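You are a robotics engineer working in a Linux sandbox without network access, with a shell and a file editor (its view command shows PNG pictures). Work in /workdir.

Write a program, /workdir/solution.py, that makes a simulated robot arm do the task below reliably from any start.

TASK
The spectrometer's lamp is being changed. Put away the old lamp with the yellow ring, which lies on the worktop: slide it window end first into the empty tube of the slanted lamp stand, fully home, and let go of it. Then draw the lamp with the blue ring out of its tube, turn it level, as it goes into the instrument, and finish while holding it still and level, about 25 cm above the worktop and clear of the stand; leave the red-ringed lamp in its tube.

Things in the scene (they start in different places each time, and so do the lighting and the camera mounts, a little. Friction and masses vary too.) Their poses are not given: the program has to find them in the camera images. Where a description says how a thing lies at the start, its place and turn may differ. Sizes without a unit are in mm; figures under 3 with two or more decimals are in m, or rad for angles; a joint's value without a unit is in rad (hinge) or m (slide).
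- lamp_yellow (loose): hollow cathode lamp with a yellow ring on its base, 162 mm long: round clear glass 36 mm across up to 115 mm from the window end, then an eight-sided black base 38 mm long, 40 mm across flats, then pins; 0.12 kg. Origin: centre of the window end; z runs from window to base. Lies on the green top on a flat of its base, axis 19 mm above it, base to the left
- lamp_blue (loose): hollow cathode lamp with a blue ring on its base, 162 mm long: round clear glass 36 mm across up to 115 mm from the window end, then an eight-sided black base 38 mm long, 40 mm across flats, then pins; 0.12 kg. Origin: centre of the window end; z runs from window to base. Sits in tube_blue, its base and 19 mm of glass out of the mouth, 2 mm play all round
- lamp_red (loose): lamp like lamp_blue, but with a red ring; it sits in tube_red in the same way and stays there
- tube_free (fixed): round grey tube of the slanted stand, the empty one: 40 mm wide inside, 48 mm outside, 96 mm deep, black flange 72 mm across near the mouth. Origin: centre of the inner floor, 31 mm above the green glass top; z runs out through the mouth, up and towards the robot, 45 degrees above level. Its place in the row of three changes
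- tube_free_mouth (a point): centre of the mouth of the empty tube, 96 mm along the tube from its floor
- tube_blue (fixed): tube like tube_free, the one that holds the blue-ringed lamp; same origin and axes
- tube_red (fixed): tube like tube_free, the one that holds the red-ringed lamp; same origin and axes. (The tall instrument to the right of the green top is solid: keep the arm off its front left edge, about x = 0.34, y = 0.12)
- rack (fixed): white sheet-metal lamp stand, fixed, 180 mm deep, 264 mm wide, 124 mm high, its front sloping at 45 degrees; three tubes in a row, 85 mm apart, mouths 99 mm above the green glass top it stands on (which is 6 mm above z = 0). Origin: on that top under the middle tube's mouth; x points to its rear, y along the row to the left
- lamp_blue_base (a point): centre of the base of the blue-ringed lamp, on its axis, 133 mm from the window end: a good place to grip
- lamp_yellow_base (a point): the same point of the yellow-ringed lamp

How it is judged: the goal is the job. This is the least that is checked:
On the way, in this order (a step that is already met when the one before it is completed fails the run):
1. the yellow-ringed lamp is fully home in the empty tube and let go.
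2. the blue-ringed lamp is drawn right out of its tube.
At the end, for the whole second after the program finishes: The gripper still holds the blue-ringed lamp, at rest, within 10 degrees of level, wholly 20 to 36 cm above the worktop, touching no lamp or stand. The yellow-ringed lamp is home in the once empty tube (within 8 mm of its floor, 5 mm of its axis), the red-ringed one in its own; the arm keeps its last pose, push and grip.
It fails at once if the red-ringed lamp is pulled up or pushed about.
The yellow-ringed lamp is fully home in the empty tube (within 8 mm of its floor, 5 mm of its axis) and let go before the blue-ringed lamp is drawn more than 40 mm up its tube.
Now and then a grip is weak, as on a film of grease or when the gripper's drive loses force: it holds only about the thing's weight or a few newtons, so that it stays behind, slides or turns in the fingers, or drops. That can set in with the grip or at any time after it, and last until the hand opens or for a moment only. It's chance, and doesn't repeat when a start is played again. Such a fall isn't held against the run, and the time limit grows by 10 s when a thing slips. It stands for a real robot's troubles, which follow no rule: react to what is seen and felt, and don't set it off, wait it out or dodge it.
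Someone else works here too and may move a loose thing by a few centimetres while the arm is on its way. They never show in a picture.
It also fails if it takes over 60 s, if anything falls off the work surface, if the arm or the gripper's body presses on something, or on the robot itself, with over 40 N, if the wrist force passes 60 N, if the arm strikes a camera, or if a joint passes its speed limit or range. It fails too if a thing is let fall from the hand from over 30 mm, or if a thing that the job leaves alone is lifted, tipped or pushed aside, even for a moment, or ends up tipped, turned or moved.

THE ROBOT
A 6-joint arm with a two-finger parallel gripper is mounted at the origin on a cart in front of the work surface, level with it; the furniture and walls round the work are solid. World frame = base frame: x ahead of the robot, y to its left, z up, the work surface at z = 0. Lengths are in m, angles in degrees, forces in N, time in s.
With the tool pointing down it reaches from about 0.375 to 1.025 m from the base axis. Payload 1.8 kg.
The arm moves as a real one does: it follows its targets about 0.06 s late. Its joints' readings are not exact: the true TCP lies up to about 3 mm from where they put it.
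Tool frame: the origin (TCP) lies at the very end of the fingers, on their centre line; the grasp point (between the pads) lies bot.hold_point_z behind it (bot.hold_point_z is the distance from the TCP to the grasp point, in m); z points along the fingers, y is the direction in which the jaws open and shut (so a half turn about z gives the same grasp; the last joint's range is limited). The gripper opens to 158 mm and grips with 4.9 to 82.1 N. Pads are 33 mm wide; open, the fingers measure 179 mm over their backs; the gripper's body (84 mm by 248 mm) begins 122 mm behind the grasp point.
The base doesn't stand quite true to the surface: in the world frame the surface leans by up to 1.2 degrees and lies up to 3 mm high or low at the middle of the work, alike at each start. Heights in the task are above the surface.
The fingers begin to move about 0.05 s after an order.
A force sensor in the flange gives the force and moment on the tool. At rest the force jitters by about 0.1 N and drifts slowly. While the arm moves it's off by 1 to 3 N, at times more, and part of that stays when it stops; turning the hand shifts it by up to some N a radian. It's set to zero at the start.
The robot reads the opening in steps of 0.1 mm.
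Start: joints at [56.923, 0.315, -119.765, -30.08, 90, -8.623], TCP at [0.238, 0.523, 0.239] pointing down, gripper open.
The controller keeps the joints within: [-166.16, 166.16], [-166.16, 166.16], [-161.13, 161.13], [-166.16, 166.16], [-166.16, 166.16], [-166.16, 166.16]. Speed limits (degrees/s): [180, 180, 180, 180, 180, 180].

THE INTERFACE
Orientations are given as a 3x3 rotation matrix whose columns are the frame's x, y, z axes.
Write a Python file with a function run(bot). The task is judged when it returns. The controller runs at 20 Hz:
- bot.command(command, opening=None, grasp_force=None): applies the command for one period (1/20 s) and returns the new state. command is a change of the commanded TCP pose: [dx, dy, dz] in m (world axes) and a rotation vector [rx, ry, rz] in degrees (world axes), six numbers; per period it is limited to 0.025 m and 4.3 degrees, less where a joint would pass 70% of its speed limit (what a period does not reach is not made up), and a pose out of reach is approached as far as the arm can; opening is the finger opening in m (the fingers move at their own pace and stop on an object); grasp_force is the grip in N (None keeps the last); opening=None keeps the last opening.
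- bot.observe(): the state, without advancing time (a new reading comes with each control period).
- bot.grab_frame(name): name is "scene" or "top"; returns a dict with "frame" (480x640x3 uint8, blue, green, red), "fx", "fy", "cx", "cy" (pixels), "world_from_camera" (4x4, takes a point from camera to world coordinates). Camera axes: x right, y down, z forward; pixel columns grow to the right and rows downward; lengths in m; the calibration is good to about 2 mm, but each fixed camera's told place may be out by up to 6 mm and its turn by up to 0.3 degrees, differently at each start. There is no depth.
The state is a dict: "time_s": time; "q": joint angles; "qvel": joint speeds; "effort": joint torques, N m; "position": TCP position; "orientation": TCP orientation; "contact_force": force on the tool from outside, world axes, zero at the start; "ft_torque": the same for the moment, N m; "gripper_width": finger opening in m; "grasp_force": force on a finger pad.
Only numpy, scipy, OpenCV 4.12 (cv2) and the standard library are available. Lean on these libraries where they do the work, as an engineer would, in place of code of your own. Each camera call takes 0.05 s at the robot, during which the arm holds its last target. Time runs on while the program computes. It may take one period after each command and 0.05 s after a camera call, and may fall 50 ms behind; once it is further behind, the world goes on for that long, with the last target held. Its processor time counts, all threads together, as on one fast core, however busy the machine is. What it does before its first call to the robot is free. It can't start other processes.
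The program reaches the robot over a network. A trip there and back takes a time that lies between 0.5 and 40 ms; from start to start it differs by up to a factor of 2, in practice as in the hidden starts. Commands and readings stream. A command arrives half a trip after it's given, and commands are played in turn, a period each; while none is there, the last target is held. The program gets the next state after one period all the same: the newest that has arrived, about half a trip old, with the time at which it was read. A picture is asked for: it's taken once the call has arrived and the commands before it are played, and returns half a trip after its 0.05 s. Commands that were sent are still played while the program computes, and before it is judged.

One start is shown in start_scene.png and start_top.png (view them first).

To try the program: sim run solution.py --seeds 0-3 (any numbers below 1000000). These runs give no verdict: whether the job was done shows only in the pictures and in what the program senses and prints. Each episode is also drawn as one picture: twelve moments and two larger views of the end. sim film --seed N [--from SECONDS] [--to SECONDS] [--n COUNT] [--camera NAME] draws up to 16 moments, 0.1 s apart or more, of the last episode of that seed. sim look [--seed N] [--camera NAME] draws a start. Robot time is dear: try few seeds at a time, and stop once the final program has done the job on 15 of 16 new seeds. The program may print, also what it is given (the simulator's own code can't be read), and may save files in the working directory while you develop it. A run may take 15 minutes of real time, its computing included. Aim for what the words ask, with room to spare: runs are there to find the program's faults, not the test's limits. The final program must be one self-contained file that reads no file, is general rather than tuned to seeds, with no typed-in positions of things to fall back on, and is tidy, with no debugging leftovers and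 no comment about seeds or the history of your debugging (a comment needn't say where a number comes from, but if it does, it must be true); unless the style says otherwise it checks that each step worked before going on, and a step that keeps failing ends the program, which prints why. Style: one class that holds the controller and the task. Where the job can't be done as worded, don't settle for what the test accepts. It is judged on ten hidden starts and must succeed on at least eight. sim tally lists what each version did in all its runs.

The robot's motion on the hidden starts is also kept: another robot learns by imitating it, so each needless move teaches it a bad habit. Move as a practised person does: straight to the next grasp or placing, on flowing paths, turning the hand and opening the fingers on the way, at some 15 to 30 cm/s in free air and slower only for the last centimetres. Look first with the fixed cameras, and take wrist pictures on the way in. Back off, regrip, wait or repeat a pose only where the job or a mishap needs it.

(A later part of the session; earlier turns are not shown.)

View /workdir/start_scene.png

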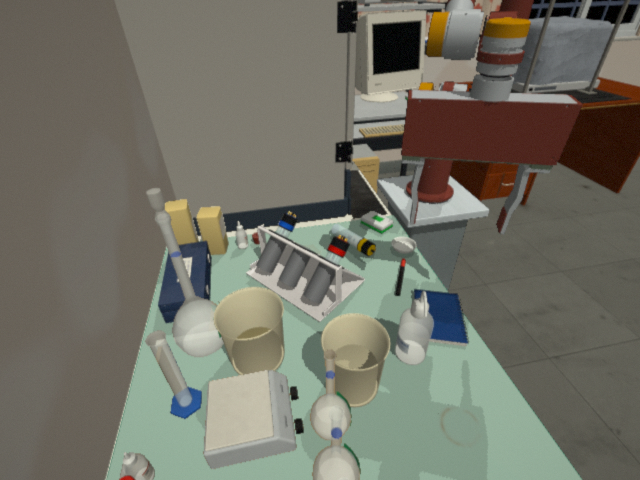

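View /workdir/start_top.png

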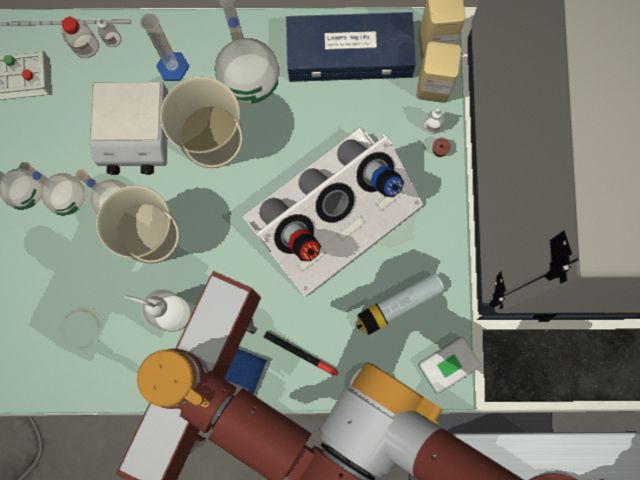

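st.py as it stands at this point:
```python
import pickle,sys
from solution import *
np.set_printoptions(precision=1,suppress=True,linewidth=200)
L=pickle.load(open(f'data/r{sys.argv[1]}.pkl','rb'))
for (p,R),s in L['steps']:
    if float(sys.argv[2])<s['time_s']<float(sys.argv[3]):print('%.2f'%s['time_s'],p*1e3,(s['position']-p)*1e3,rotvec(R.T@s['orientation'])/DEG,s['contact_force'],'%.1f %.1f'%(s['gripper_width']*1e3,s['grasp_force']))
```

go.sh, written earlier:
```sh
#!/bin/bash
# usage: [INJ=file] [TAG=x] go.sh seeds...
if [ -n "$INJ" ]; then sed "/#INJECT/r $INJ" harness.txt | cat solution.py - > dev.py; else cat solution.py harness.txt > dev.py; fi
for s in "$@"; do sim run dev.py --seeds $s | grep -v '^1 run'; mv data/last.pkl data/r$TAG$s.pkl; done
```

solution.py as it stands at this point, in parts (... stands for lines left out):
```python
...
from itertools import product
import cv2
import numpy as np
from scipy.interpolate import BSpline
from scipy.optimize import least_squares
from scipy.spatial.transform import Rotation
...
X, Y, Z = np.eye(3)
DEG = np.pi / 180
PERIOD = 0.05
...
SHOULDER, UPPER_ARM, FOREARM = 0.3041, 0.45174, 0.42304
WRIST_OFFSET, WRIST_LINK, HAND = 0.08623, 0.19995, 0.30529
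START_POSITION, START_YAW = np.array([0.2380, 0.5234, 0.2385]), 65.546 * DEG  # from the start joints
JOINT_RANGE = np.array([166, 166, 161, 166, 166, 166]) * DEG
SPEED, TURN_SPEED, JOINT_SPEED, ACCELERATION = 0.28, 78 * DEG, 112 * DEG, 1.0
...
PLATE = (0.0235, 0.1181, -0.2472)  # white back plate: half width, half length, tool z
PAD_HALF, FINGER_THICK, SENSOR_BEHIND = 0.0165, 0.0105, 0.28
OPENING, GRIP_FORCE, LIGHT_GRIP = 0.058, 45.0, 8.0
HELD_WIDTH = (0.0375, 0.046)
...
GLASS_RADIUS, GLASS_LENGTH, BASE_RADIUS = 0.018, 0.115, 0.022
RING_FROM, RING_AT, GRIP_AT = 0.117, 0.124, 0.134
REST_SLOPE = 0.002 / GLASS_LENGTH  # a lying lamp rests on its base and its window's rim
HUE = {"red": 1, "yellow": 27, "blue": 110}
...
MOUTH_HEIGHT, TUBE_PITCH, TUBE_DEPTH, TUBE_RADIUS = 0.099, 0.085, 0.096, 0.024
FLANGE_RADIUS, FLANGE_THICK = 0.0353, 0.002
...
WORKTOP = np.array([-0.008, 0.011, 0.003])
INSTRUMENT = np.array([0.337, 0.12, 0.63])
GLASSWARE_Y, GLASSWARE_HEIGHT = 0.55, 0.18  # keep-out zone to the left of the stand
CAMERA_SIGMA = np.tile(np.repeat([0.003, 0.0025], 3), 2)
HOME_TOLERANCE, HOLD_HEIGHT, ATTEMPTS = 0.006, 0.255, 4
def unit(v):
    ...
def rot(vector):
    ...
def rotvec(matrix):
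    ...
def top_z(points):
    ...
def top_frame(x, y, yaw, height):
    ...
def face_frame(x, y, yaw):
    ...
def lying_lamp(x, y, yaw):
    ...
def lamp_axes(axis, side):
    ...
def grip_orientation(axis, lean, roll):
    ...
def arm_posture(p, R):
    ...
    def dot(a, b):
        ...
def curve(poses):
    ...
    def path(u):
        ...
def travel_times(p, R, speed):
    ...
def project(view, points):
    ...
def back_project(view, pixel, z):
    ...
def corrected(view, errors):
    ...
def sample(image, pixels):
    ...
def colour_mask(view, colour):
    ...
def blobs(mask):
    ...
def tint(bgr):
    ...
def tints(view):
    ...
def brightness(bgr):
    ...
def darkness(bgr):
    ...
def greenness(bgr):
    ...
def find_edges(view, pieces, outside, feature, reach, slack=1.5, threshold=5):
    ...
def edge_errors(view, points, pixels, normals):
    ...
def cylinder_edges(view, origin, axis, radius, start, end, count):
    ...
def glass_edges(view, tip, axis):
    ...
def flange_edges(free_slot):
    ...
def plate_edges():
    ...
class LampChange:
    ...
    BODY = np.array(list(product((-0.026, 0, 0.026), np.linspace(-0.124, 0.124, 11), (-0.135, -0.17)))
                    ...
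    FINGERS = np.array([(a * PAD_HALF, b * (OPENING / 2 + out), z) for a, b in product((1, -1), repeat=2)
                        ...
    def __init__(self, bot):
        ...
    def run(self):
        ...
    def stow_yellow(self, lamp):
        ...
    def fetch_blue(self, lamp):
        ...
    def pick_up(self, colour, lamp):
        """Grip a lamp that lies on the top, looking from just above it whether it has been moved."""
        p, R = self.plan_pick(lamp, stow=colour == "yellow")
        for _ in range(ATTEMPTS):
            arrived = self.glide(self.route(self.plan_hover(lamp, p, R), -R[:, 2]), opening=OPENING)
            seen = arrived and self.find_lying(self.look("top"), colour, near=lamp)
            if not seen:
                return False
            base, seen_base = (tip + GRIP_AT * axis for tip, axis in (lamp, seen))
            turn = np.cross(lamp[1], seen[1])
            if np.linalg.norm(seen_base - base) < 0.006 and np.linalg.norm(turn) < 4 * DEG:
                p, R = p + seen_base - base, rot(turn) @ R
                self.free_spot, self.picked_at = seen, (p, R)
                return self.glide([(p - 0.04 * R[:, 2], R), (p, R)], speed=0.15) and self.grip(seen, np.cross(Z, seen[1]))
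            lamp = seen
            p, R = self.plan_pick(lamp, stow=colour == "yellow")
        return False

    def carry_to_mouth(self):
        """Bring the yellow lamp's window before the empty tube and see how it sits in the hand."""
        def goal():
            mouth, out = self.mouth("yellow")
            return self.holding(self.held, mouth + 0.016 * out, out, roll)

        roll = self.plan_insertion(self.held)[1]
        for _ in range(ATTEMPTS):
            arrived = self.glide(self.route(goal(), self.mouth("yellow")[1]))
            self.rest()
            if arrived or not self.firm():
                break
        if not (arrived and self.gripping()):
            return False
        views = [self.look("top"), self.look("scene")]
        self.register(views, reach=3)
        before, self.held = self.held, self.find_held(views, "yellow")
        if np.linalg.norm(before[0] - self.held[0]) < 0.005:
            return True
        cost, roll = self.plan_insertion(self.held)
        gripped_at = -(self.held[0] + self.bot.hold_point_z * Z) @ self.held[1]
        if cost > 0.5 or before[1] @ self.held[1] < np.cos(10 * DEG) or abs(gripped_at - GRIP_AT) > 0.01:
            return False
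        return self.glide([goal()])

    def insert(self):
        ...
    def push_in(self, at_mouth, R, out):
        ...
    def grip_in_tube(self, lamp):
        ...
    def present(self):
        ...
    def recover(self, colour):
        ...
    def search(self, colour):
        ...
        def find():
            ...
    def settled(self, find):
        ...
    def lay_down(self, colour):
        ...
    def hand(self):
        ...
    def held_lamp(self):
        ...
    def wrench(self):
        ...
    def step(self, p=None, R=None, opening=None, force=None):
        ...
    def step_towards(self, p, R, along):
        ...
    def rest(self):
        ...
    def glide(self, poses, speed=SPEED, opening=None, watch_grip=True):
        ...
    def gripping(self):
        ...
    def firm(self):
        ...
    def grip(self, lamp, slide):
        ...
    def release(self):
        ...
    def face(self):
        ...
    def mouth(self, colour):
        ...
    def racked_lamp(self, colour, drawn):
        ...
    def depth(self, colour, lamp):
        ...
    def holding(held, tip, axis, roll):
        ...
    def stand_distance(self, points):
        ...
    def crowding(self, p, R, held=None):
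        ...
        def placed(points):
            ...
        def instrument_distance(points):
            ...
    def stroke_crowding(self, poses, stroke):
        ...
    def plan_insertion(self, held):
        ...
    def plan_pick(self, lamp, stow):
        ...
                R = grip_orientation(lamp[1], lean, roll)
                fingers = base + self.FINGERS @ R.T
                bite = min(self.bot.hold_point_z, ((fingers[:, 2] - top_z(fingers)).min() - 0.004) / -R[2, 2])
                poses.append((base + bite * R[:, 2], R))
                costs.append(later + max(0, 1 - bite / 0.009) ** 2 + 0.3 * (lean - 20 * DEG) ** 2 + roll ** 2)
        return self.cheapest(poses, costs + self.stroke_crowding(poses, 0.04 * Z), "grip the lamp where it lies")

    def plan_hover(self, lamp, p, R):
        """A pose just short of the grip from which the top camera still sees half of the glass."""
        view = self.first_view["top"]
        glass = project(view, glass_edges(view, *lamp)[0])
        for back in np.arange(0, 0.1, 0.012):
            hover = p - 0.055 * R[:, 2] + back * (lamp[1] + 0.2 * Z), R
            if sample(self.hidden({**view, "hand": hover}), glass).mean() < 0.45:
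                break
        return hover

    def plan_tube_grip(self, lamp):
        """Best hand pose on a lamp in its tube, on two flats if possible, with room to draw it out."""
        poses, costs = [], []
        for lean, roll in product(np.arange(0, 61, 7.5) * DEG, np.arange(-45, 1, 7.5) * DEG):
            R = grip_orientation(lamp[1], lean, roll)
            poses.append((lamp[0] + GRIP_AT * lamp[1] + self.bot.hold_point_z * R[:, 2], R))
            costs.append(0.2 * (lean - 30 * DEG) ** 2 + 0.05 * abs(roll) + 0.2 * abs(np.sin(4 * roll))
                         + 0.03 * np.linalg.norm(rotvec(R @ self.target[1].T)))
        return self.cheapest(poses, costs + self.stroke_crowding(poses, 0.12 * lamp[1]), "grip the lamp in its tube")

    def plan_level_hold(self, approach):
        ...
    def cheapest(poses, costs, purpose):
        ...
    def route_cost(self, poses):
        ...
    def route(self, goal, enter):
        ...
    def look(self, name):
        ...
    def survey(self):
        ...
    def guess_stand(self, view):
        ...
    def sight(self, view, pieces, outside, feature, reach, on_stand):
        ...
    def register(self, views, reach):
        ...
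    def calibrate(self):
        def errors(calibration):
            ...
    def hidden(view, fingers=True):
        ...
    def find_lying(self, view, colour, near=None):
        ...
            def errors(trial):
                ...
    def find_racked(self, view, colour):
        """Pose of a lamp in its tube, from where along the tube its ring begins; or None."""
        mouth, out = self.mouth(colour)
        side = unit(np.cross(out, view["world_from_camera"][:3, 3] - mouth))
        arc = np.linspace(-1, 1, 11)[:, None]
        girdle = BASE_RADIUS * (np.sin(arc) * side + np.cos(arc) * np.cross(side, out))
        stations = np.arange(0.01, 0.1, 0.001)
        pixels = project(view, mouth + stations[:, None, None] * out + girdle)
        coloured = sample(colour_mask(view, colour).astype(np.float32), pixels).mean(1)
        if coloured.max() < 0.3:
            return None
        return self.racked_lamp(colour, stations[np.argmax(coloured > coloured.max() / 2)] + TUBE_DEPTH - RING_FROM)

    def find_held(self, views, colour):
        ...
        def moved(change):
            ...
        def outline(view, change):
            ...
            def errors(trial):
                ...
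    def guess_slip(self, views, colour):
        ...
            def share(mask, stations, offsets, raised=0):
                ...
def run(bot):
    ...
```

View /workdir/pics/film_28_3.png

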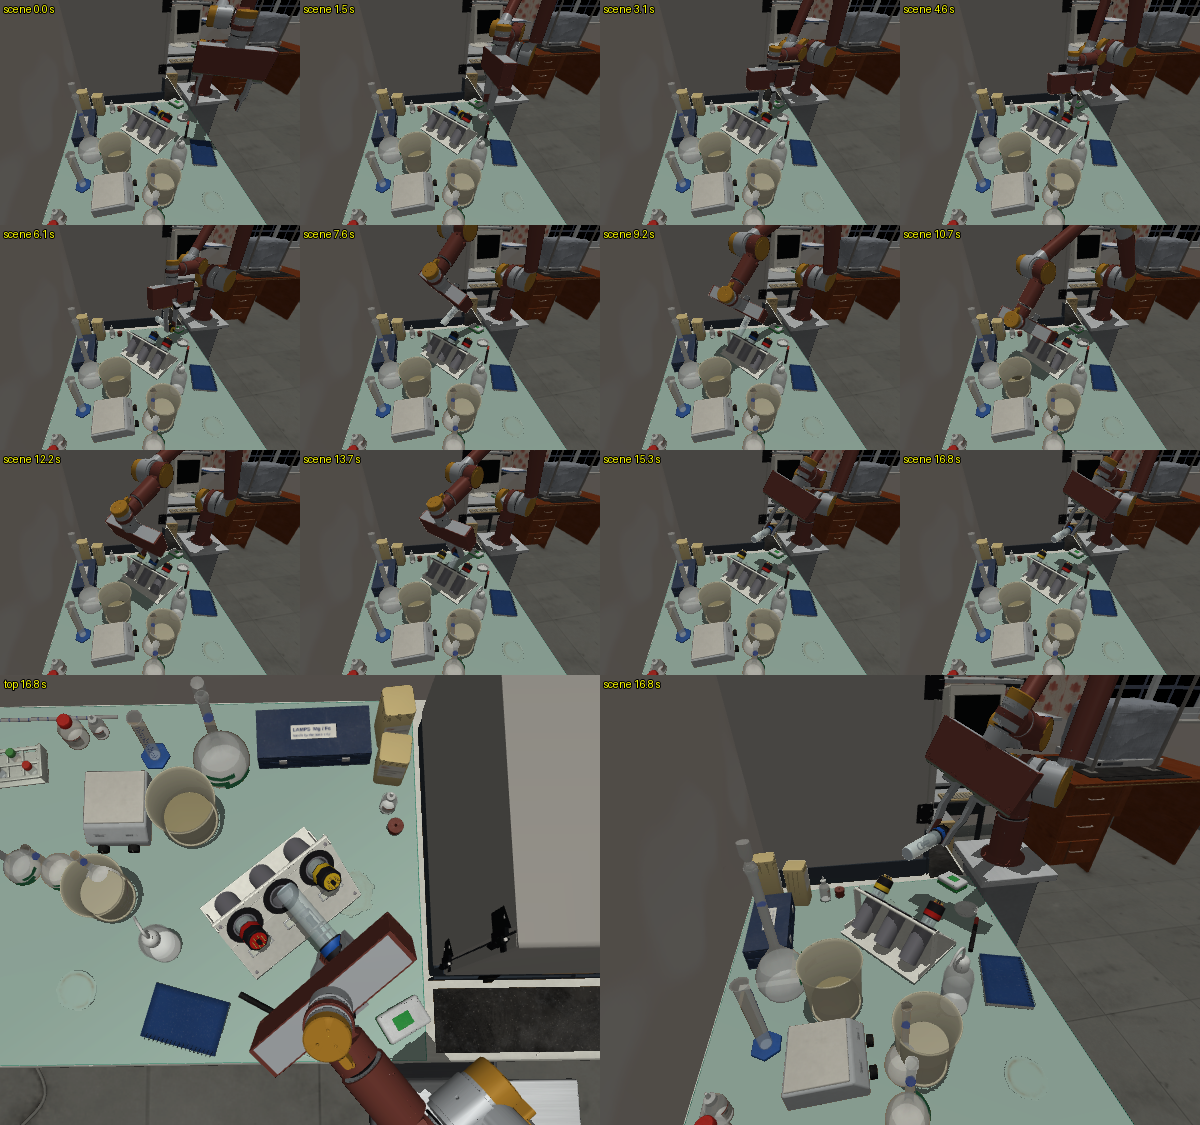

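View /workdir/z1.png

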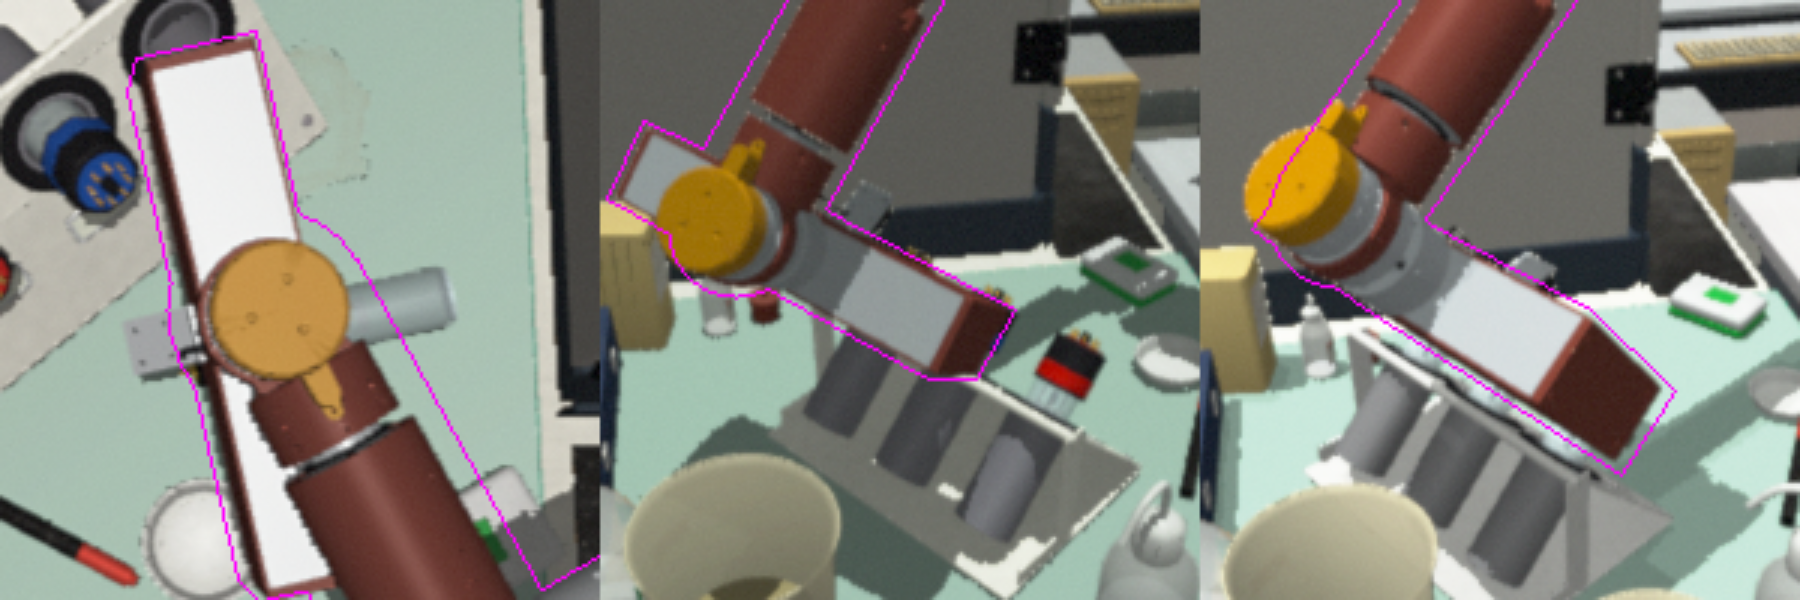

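```bash
cd /workdir; python3 - <<'E'
exec(open('p.py').read())
between('''            if np.linalg.norm(seen_base - base) < 0.006''',"    def carry_to_mouth",'''            if np.linalg.norm(seen_base - base) < 0.006 and np.linalg.norm(turn) < 4 * DEG:
                p, R = p + seen_base - base, rot(turn) @ R
            else:
                p, R = self.plan_pick(seen, stow=colour == "yellow")
            lamp = seen
            if self.share_in_view(lamp, self.hand()) > 0.3:
                self.free_spot, self.picked_at = lamp, (p, R)
                descent = [(p - height * R[:, 2], R) for height in (0.05, 0.025, 0)]
                return self.glide(descent, speed=0.13) and self.grip(lamp, np.cross(Z, lamp[1]))
        return False

''')
between("    def plan_hover(","    def plan_tube_grip",'''    def share_in_view(self, lamp, hand):
        """How much of a lamp's glass the top camera sees past the arm at the given hand pose."""
        view = {**self.first_view["top"], "hand": hand}
        return 1 - sample(self.hidden(view), project(view, glass_edges(view, *lamp)[0])).mean()

    def plan_hover(self, lamp, p, R):
        """A pose just short of the grip from which the top camera still sees half of the glass."""
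        for back in np.arange(0, 0.1, 0.012):
            hover = p - 0.055 * R[:, 2] + back * (lamp[1] + 0.2 * Z), R
            if self.share_in_view(lamp, hover) > 0.55:
                break
        return hover

''')
rep('''        if coloured.max() < 0.3:
            return None
        return self.racked_lamp(colour, stations[np.argmax(coloured > coloured.max() / 2)] + TUBE_DEPTH - RING_FROM)''','''        begin = np.argmax(coloured > coloured.max() / 2)
        if coloured.max() < 0.3 or sample(self.hidden(view, fingers=False), pixels[:begin + 1]).any():
            return None
        return self.racked_lamp(colour, stations[begin] + TUBE_DEPTH - RING_FROM)''')
save()
E
cat > injA.txt <<'E'
    ins=c.insert
    def test():
        mouth,out=c.mouth('yellow');A=c.face()[1];R=rot(np.cross(c.target[1]@c.held[1],out))@c.target[1];am=mouth-R@c.held[0]
        for a in range(0,360,45):
            o=A@[np.cos(a*DEG),np.sin(a*DEG),0]*.004
            c.glide([(am+o+.008*out,R)]);c.rest()
            d,t=LampChange.push_in(c,am+o,R,out);t=t@A;print(a,'%.1f'%(d*1e3),t*1e3,round(np.arctan2(t[1],t[0])/DEG)%360)
            c.glide([(am+o+.008*out,R)])
        c.held=(c.held[0]+np.array([0,.004,.004]),c.held[1])
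        return ins()
    c.insert=test
E
INJ=injA.txt TAG=A ./go.sh 2
```

```text
seed 2: ran (29.05 s, 0.42 s of it while the program computed)
  peaks (forces smoothed over 0.04 s; joint_speed as a share of its limit): {'wrist_N': 22.57, 'joint_speed': 0.62}; upsets: ['lamp_yellow was moved 19 mm at 1.8 s']
  printed:
     0.14- 0.14 find_lying (array([0.4702, 0.217 , 0.0196]), array([-0.7972,  0.6029,  0.0304])) w=157.9
     2.44- 2.44 find_lying (array([0.4867, 0.2083, 0.0194]), array([-0.7979,  0.6021,  0.0304])) w=58.0
     0.14- 3.88 pick_up True w=40.0
     6.33- 6.33 find_held (array([ 0.1256, -0.0001,  0.0349]), array([-0.9388,  0.0004, -0.3446])) w=40.0
     3.88- 6.33 carry_to_mouth True w=40.0
    0 94.0 [-29.8215 -14.9692  -0.    ] 207
    45 94.2 [46.4341 25.5489 -0.    ] 29
    90 -0.9 [-23.6447   4.6869   0.    ] 169
    135 -1.0 [-17.9974   9.8948  -0.    ] 151
    180 -1.0 [-7.5158 -5.7393 -0.    ] 217
    225 -1.1 [ -5.055  -17.7883   0.    ] 254
    270 -1.0 [-13.8897 -17.0602   0.    ] 231
    315 -0.8 [ -2.6518 -10.8528  -0.    ] 256
    20.28-20.83 push_in (np.float64(0.0012242804932156702), array([-0.0131,  0.009 , -0.005 ])) w=39.8
    21.13-22.98 push_in (np.float64(0.09545697473487046), array([ 0.0016, -0.0074, -0.0032])) w=39.8
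    20.28-22.98 insert True w=39.8
    23.27-23.27 find_racked (array([0.5465, 0.4374, 0.0367]), array([-0.5727, -0.4384,  0.6926])) w=57.6
    23.27-25.52 grip_in_tube True w=39.8
    27.62-27.62 find_held (array([0.0813, 0.0002, 0.0955]), array([-0.6042, -0.0003, -0.7969])) w=39.8
    25.52-27.73 present True w=39.8
    {'blue': 0, 'red': -1, 'yellow': 1}
seed 2 drawn, picture: /workdir/pics/film_31_2.png
```

```bash
cd /workdir; cat > injB.txt <<'E'
    def test():
        mouth,out=c.mouth('yellow');A=c.face()[1];R=rot(np.cross(c.target[1]@c.held[1],out))@c.target[1];am=mouth-R@c.held[0]
        def tip():return (c.held_lamp()[0]-mouth)@A*1e3
        f0=c.wrench()[0]
        for k in range(18):
            c.step_towards(am+(.016-.00125*k)*out,R,out)
            if k==13:print('at mouth',tip())
            if (c.wrench()[0]-f0)@out>4:raise RuntimeError('blocked')
        res=[]
        for d in (A[:,0],-A[:,0],A[:,1],-A[:,1]):
            for k in range(7):c.step_towards(am-.006*out,R,out)
            m0=c.wrench()[1]
            for k in range(30):
                c.step(c.target[0]+.0003*d,R)
                if np.linalg.norm(c.wrench()[1]-m0)>.4:break
            res.append(tip())
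        print('x',res[0][0],res[1][0],'y',res[2][1],res[3][1],'fit moved',R@(c.held[0]-L['views'][-1]['held'][0])@A*1e3)
        raise RuntimeError('probe done')
    c.insert=test
E
INJ=injB.txt TAG=B ./go.sh 2 4 5 6 7 | grep -v -e find_ -e pick_up -e drawn -e printed
```

```text
seed 2: ran (11.3 s, 0.31 s of it while the program computed)
  peaks (forces smoothed over 0.04 s; joint_speed as a share of its limit): {'wrist_N': 3.48, 'joint_speed': 0.5}; upsets: ['lamp_yellow was moved 19 mm at 1.8 s']
     3.87- 6.32 carry_to_mouth True w=40.0
    at mouth [-0.0925 -0.1864  1.4325]
    x 2.2121300568305564 1.6641907617668832 y 0.8239422688378234 0.6657262388836215 fit moved [-0.8299  0.0901 -0.1658]
    STOPPED probe done
    {'blue': 0, 'red': -1, 'yellow': 1}
seed 4: ran (16.13 s, 0.51 s of it while the program computed)
  peaks (forces smoothed over 0.04 s; joint_speed as a share of its limit): {'wrist_N': 16.75, 'joint_speed': 0.48}
     3.91- 4.56 carry_to_mouth False w=40.0
    The yellow lamp has slipped or was missed; taking it again.
     4.56- 5.01 lay_down False w=40.0
     4.56- 5.59 recover (array([0.4477, 0.2764, 0.0205]), array([-0.5877,  0.8085,  0.031 ])) w=58.0
     7.93-10.49 carry_to_mouth True w=39.8
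    at mouth [ 0.0325 -0.7122  1.5571]
    x 3.6521148455499084 -1.9244410069601456 y 0.458322395670081 -2.615627266431138 fit moved [ 0.7332 -0.3332 -0.3604]
    STOPPED probe done
    {'blue': -1, 'red': 0, 'yellow': 1}
seed 5: ran (11.5 s, 0.3 s of it while the program computed)
  peaks (forces smoothed over 0.04 s; joint_speed as a share of its limit): {'wrist_N': 3.69, 'joint_speed': 0.48}
     3.78- 6.37 carry_to_mouth True w=40.0
    at mouth [-0.1335  0.2461  1.2032]
    x 0.24299167462885943 -0.49330231053895157 y 0.7219487218647999 0.1498428640983814 fit moved [-3.4624  0.8336  0.4395]
    STOPPED probe done
    {'blue': 1, 'red': -1, 'yellow': 0}
seed 6: ran (9.36 s, 0.29 s of it while the program computed)
  peaks (forces smoothed over 0.04 s; joint_speed as a share of its limit): {'wrist_N': 15.62, 'joint_speed': 0.55}
     4.06- 7.22 carry_to_mouth True w=39.8
    at mouth [-0.0173 -0.3232  1.6575]
    STOPPED blocked
    {'blue': -1, 'red': 1, 'yellow': 0}
seed 7: ran (12.05 s, 0.3 s of it while the program computed)
  peaks (forces smoothed over 0.04 s; joint_speed as a share of its limit): {'wrist_N': 3.37, 'joint_speed': 0.51}
     4.00- 6.81 carry_to_mouth True w=40.3
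    at mouth [-0.1369 -0.0909  1.4653]
    x 2.5679827689804093 0.6173373853466823 y 3.3877176089514216 3.190144864883077 fit moved [1.2401 0.0153 0.0017]
    STOPPED probe done
    {'blue': 0, 'red': 1, 'yellow': -1}
```

```bash
cd /workdir; python3 st.py B4 3.85 5.2; python3 ov.py B2 B4 B5 B6 B7 3; python3 - <<'E'
import pickle
from solution import *
np.set_printoptions(precision=2,suppress=True,linewidth=200)
im=cv2.imread('z1.png')[:320];cv2.imwrite('z1.png',cv2.resize(np.vstack([im[:,:960],im[:,960:]]),None,fx=2,fy=2))
for i in 'B2 B4 B5 B6 B7'.split():
    L=pickle.load(open(f'data/r{i}.pkl','rb'));o,A=face_frame(*L['cal'][12:]);m=o+L['slot']['yellow']*.085*A[:,1];e=[e for e in L['ev'] if e[0]=='carry_to_mouth'][-1];h=e[5]
    S=[s for _,s in L['steps'] if s['time_s']>e[2]];c0=[e for e in L['ev'] if e[0]=='survey'][0][4]
    print(i,'cal',L['cal'][:12]*1e3,'mouth shift',(o-face_frame(*c0[12:])[0])@A*1e3,'y',S[0]['orientation'][:,1]@A)
    for s in (S[12::4] if len(S)>20 else S[-2:]):print('  ',(s['position']+s['orientation']@h[0]-m)@A*1e3,(s['contact_force']-S[10]['contact_force'])@A,(s['ft_torque']-S[10]['ft_torque'])@A)
E
```

View /workdir/z1.png

```text
3.86 [372.7 379.3  13.6] [0.2 0.3 0.3] [ 0. -0.  0.] [ 4.1  9.6 -1.7] 39.8 44.8
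3.91 [372.7 379.3  13.6] [0.2 0.3 0.3] [ 0. -0.  0.] [ 4.3  9.8 -1.8] 39.8 44.8
3.96 [372.6 379.3  13.8] [0.3 0.3 0.1] [ 0. -0.  0.] [ 4.3  9.7 -1.7] 39.8 44.8
4.01 [372.5 379.5  14.7] [ 0.4  0.1 -0.7] [ 0.1 -0.   0. ] [ 3.8  9.4 -0.5] 39.8 44.9
4.06 [372.  380.1  16.9] [ 0.8 -0.5 -3. ] [ 0. -0.  0.] [ 4.3  9.9 -1.7] 40.0 8.6
4.11 [371.4 380.7  20.1] [ 1.4 -1.2 -6.1] [0.  0.  0.1] [ 4.7 10.3 -2.9] 40.0 5.4
4.16 [370.7 381.3  23.4] [ 1.3 -3.  -8.3] [-0.2  0.1  0.1] [ 3.9  8.5 -3.9] 40.0 5.1
4.21 [370.2 381.7  25.6] [ 1.  -3.7 -7.5] [-0.3  0.1  0.1] [ 4.3  9.  -3.5] 40.0 5.1
4.26 [370.2 381.7  25.6] [ 1.3 -3.3 -3.5] [-0.2  0.1  0.2] [ 3.9  9.2 -2.6] 40.0 5.1
4.31 [370.2 381.7  25.6] [ 2.  -2.9 -0.4] [-0.   0.1  0.2] [ 4.   8.5 -0.8] 40.0 5.1
4.36 [370.2 381.7  25.6] [ 2.1 -2.6  0.1] [0.  0.1 0.2] [ 4.9 10.  -0.9] 40.0 5.1
4.41 [370.2 381.7  25.6] [ 1.3 -3.2 -0.6] [-0.1  0.1  0.2] [ 4.3  9.2 -1.8] 40.0 5.1
4.46 [370.2 381.7  25.6] [ 0.8 -3.2 -0.8] [-0.2  0.2  0.1] [ 4.4  9.  -2.2] 40.0 5.1
4.51 [370.2 381.7  25.6] [ 0.5 -2.8 -0.7] [-0.1  0.1  0.1] [ 4.8  9.5 -2.2] 40.0 5.1
4.56 [370.2 381.7  25.6] [ 0.2 -2.7 -0.8] [-0.1  0.2  0.1] [ 4.5  9.1 -2. ] 40.0 5.1
4.61 [370.2 381.7  25.6] [-0.  -2.2 -0.8] [-0.1  0.1  0. ] [ 4.5  9.  -2. ] 40.0 7.9
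4.66 [370.2 381.7  25.6] [-0.3 -1.5 -0.6] [-0.1  0.   0. ] [ 4.7  9.4 -2.6] 40.0 8.0
4.71 [370.3 381.6  25.2] [-0.5 -1.  -0.2] [-0.1  0.  -0. ] [ 4.3  9.3 -2.5] 40.0 8.0
4.76 [370.5 381.4  24.4] [-0.6 -0.6  0.7] [-0.1  0.  -0. ] [ 4.4  9.2 -2.4] 40.0 8.0
4.81 [370.8 381.1  23. ] [-0.9 -0.1  2.1] [-0.1 -0.  -0.1] [ 4.2  9.1 -2.6] 40.0 8.0
4.86 [371.2 380.7  21. ] [-1.3  0.2  4. ] [-0.1 -0.  -0.1] [ 4.2  9.  -1.2] 40.0 8.0
4.91 [371.6 380.3  18.9] [-0.8  1.1  5.8] [ 0.1  0.1 -0.1] [1.1 7.9 6.9] 40.0 8.0
4.96 [372.  379.9  17.1] [0.3 2.7 7. ] [ 0.3  0.  -0.1] [-2.4  8.1 14.8] 40.0 8.0
5.01 [371.1 380.8  21.2] [2.2 2.5 1.8] [0.5 0.1 0. ] [-1.2  8.  15.5] 40.0 8.0
5.06 [371.1 380.8  21.2] [2.2 2.6 0.7] [0.5 0.1 0. ] [ 3.6 11.1  7.7] 40.0 8.0
5.11 [371.1 380.8  21.2] [1.  1.9 0.9] [ 0.3 -0.1  0.1] [ 3.4  8.8 -1.9] 41.0 0.0
5.16 [371.1 380.8  21.2] [-0.2  2.3  0.3] [ 0.2 -0.1 -0. ] [ 3.  11.2 -2.5] 49.8 0.0
B2 yellow 6.2 tip [-0.8  0.1 -0.2] turn [ 0.  -0.3 -0. ] pitch 45.2 cpu 0.04
B4 yellow 10.4 tip [ 0.7 -0.3 -0.4] turn [-0.   0.1  0. ] pitch 45.0 cpu 0.04
B5 yellow 6.3 tip [-3.5  0.8  0.5] turn [ 0.  -0.6 -0.1] pitch 45.6 cpu 0.04
B6 yellow 7.1 tip [0.2 0.  0.8] turn [-0.   0.1  0. ] pitch 44.9 cpu 0.03
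B7 yellow 6.7 tip [1.2 0.  0. ] turn [-0.   0.2  0.1] pitch 44.8 cpu 0.04
3 yellow 8.5 tip [-0.6 -0.4  0.8] turn [-0.  -0.2 -0. ] pitch 45.2 cpu 0.04
3 blue 15.3 tip [-0.7 -0.7  1.4] turn [-0.  -0.2  0. ] pitch 0.2 cpu 0.04
B2 cal [-3.23 -0.67 -1.94 -0.31  2.09 -0.01  0.31 -4.34  5.72 -3.01  0.4  -0.01] mouth shift [ 0.72  0.57 -0.72] y [ 0.15 -0.99 -0.  ]
   [-0.09 -0.17  2.68] [-0.26  0.1  -0.07] [0.01 0.01 0.01]
   [-0.02 -0.21 -2.31] [-0.6   0.29  0.16] [ 0.01  0.   -0.  ]
   [-0.43 -0.33 -6.33] [-0.53  0.1  -0.67] [ 0.03 -0.07  0.02]
   [-0.44 -0.38 -6.25] [-0.82 -0.07 -0.16] [0.01 0.01 0.02]
   [ 1.21 -0.31 -6.4 ] [-1.13 -0.09 -0.08] [-0.03  0.09  0.04]
   [ 2.52 -0.48 -6.41] [-2.84 -0.99  0.3 ] [-0.15  0.63  0.12]
   [ 2.61 -0.48 -6.43] [-2.97 -1.1   0.24] [-0.19  0.64  0.16]
   [ 2.3  -0.51 -6.45] [-1.8  -1.61 -0.26] [-0.23  0.37  0.22]
   [-0.03  0.38 -6.36] [-0.95 -0.54 -0.3 ] [0.   0.02 0.02]
   [ 0.06  0.36 -6.37] [-0.78 -0.78 -0.53] [-0.02  0.02  0.03]
   [ 0.11  0.62 -6.29] [-0.61 -1.46 -0.37] [-0.24  0.    0.29]
   [-0.21  0.9  -6.21] [-0.92 -2.17 -0.77] [-0.37  0.03  0.42]
   [-0.29  0.85 -6.23] [-0.72 -1.99 -0.3 ] [-0.33  0.05  0.39]
   [-0.26  0.92 -6.23] [-0.75 -2.15 -0.03] [-0.38 -0.    0.46]
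   [-0.72  0.91 -6.2 ] [-0.23 -1.73 -0.23] [-0.33 -0.05  0.41]
B4 cal [ 0.73 -1.2   5.16 -0.22 -2.63  0.63 -1.06 -2.45 -2.37  0.72 -1.41 -1.5 ] mouth shift [ 1.09  0.66 -1.09] y [ 0.02 -1.   -0.  ]
   [ 0.02 -0.85  2.77] [-0.06 -0.55  0.02] [-0.01  0.02  0.03]
   [ 0.09 -0.75 -2.19] [ 0.05 -0.02 -0.05] [-0.01  0.02 -0.  ]
   [-0.33 -0.76 -6.45] [-0.17 -0.51 -0.74] [-0.02 -0.05  0.02]
   [-0.27 -0.61 -6.36] [ 0.17 -0.76 -0.3 ] [-0.03  0.01  0.05]
   [ 1.36 -0.49 -6.51] [ 0.03 -0.86 -0.33] [-0.    0.    0.02]
   [ 3.38 -0.31 -6.62] [-1.14 -0.5  -0.39] [-0.01  0.3   0.01]
   [ 3.55 -0.32 -6.54] [-1.32 -0.64 -0.5 ] [-0.01  0.29  0.  ]
   [ 3.13 -0.34 -6.5 ] [-0.36 -0.2  -0.6 ] [-0.02  0.09  0.01]
   [-0.94 -0.38 -6.2 ] [-0.19 -0.96 -0.17] [-0.01 -0.01  0.04]
   [-1.92  0.01 -6.87] [ 2.55 -0.67  0.42] [-0.07 -0.37  0.1 ]
   [-1.97  0.01 -7.05] [ 3.09 -0.63  0.12] [-0.06 -0.51  0.07]
   [-1.91  0.02 -6.94] [ 2.55 -0.58 -0.62] [-0.05 -0.65  0.09]
   [-1.4   0.31 -6.32] [ 1.36 -0.96 -0.38] [-0.16 -0.3   0.23]
   [-0.85  0.85 -6.02] [ 1.   -1.18 -0.49] [-0.17 -0.18  0.22]
   [-0.78  0.93 -5.99] [ 0.96 -1.34 -0.45] [-0.21 -0.17  0.27]
   [-0.34  1.23 -5.68] [ 0.37 -1.71 -0.26] [-0.25 -0.1   0.3 ]
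   [-0.18  1.24 -5.55] [ 0.14 -1.16 -0.79] [-0.17 -0.05  0.18]
   [ 0.23 -0.59 -5.73] [ 0.08 -0.65 -0.09] [-0.    0.01  0.04]
   [ 0.69 -2.62 -5.84] [ 0.15 -0.24 -0.05] [ 0.13  0.   -0.14]
B5 cal [-0.62 -0.25  4.28  0.1   0.1   0.86 -5.53 -1.59  0.54  2.59  0.28 -1.79] mouth shift [ 0.78  0.91 -0.78] y [ 0.02 -1.   -0.  ]
   [-0.14  0.26  2.46] [-0.13 -0.1   0.27] [-0.01  0.02 -0.  ]
   [-0.36  0.14 -2.48] [-0.5  -0.46  0.86] [-0.05  0.19  0.03]
   [-0.95  0.06 -6.4 ] [-0.01 -0.03 -0.14] [-0.03  0.09 -0.02]
   [-0.77  0.06 -6.31] [-0.6   0.05  0.14] [-0.04  0.16  0.  ]
   [ 0.24  0.08 -6.25] [-1.54 -0.38  0.36] [-0.07  0.65  0.03]
   [ 0.47  0.05 -6.31] [-2.35 -0.36  0.22] [-0.07  0.7   0.03]
   [ 0.47  0.03 -6.31] [-2.29 -0.07  0.27] [-0.09  0.69  0.06]
   [ 0.45  0.   -6.46] [-1.89 -0.19  0.79] [-0.09  0.76  0.03]
   [-0.81  0.07 -6.93] [ 0.12 -0.39 -0.17] [-0.04  0.11 -0.01]
   [-0.92  0.1  -6.94] [ 0.12 -0.12  0.23] [-0.03  0.1  -0.  ]
   [-0.98  0.1  -6.85] [ 0.31 -0.37  0.16] [-0.06  0.05  0.04]
   [-0.92  0.68 -6.11] [-0.02 -1.18 -0.1 ] [-0.33  0.17  0.2 ]
   [-0.72  0.75 -5.96] [-0.43 -1.7   0.11] [-0.42  0.27  0.29]
   [-0.63  0.77 -5.93] [-0.47 -1.92 -0.22] [-0.48  0.26  0.34]
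   [-0.6   0.85 -5.93] [-0.41 -2.12 -0.23] [-0.65  0.28  0.45]
   [-0.25  0.7  -5.74] [-1.45 -1.38 -0.  ] [-0.32  0.52  0.22]
B6 cal [-1.34 -0.25 -2.72  1.6  -0.66 -2.4  -3.71 -2.26 -0.92  0.3   0.25 -2.01] mouth shift [ 0.58  0.46 -0.58] y [ 0.15 -0.99 -0.  ]
   [-0.02 -0.32  1.66] [-0.1   0.11  0.52] [-0.01 -0.01  0.  ]
   [-0.35 -0.41  0.88] [1.45 0.35 5.77] [-0.21  1.42 -0.04]
B7 cal [-0.61 -1.31  1.01  1.29  0.81 -3.15  1.38 -2.68  2.46 -1.69 -1.79  0.99] mouth shift [ 0.39  0.1  -0.39] y [ 0.52 -0.86 -0.  ]
   [-0.15 -0.18  2.72] [-0.27  0.05  0.09] [ 0.01  0.   -0.02]
   [ 0.01 -0.   -2.31] [-0.24  0.18 -0.23] [ 0.01 -0.   -0.01]
   [-0.43 -0.07 -6.35] [-0.41  0.08 -0.54] [ 0.04 -0.05 -0.02]
   [-0.42 -0.11 -6.26] [-0.59  0.01 -0.2 ] [-0.    0.01 -0.01]
   [ 1.25 -0.12 -6.43] [-0.75 -0.49 -0.13] [-0.02  0.02 -0.  ]
   [ 2.57  0.64 -6.66] [-1.92  0.39  0.04] [ 0.11  0.35 -0.38]
   [ 2.82  0.8  -6.67] [-2.16  0.28 -0.38] [ 0.17  0.31 -0.44]
   [ 2.48  0.6  -6.57] [-1.85  0.96 -0.58] [ 0.25  0.18 -0.43]
   [-0.27 -0.82 -6.01] [-0.44 -0.18 -0.69] [ 0.01 -0.   -0.01]
   [-0.45 -0.84 -5.97] [ 0.19  0.02 -0.36] [ 0.01 -0.01  0.03]
   [-0.56 -0.8  -5.96] [-0.2   0.1   0.23] [-0.    0.03  0.02]
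   [-0.82  0.97 -6.19] [-0.15  0.14  0.1 ] [ 0.02  0.01 -0.01]
   [-0.8   2.46 -6.39] [ 0.04 -0.45  0.02] [0.01 0.01 0.02]
   [-0.38  3.13 -6.48] [ 0.15 -0.64 -0.5 ] [-0.13 -0.03  0.2 ]
   [ 0.34  3.5  -6.13] [-0.38 -1.84 -0.95] [-0.3  -0.1   0.43]
   [ 0.26  3.54 -6.11] [-0.14 -2.47 -1.13] [-0.38 -0.17  0.56]
   [-0.34  3.19 -6.06] [ 0.16 -0.5  -0.23] [-0.12 -0.08  0.22]
```

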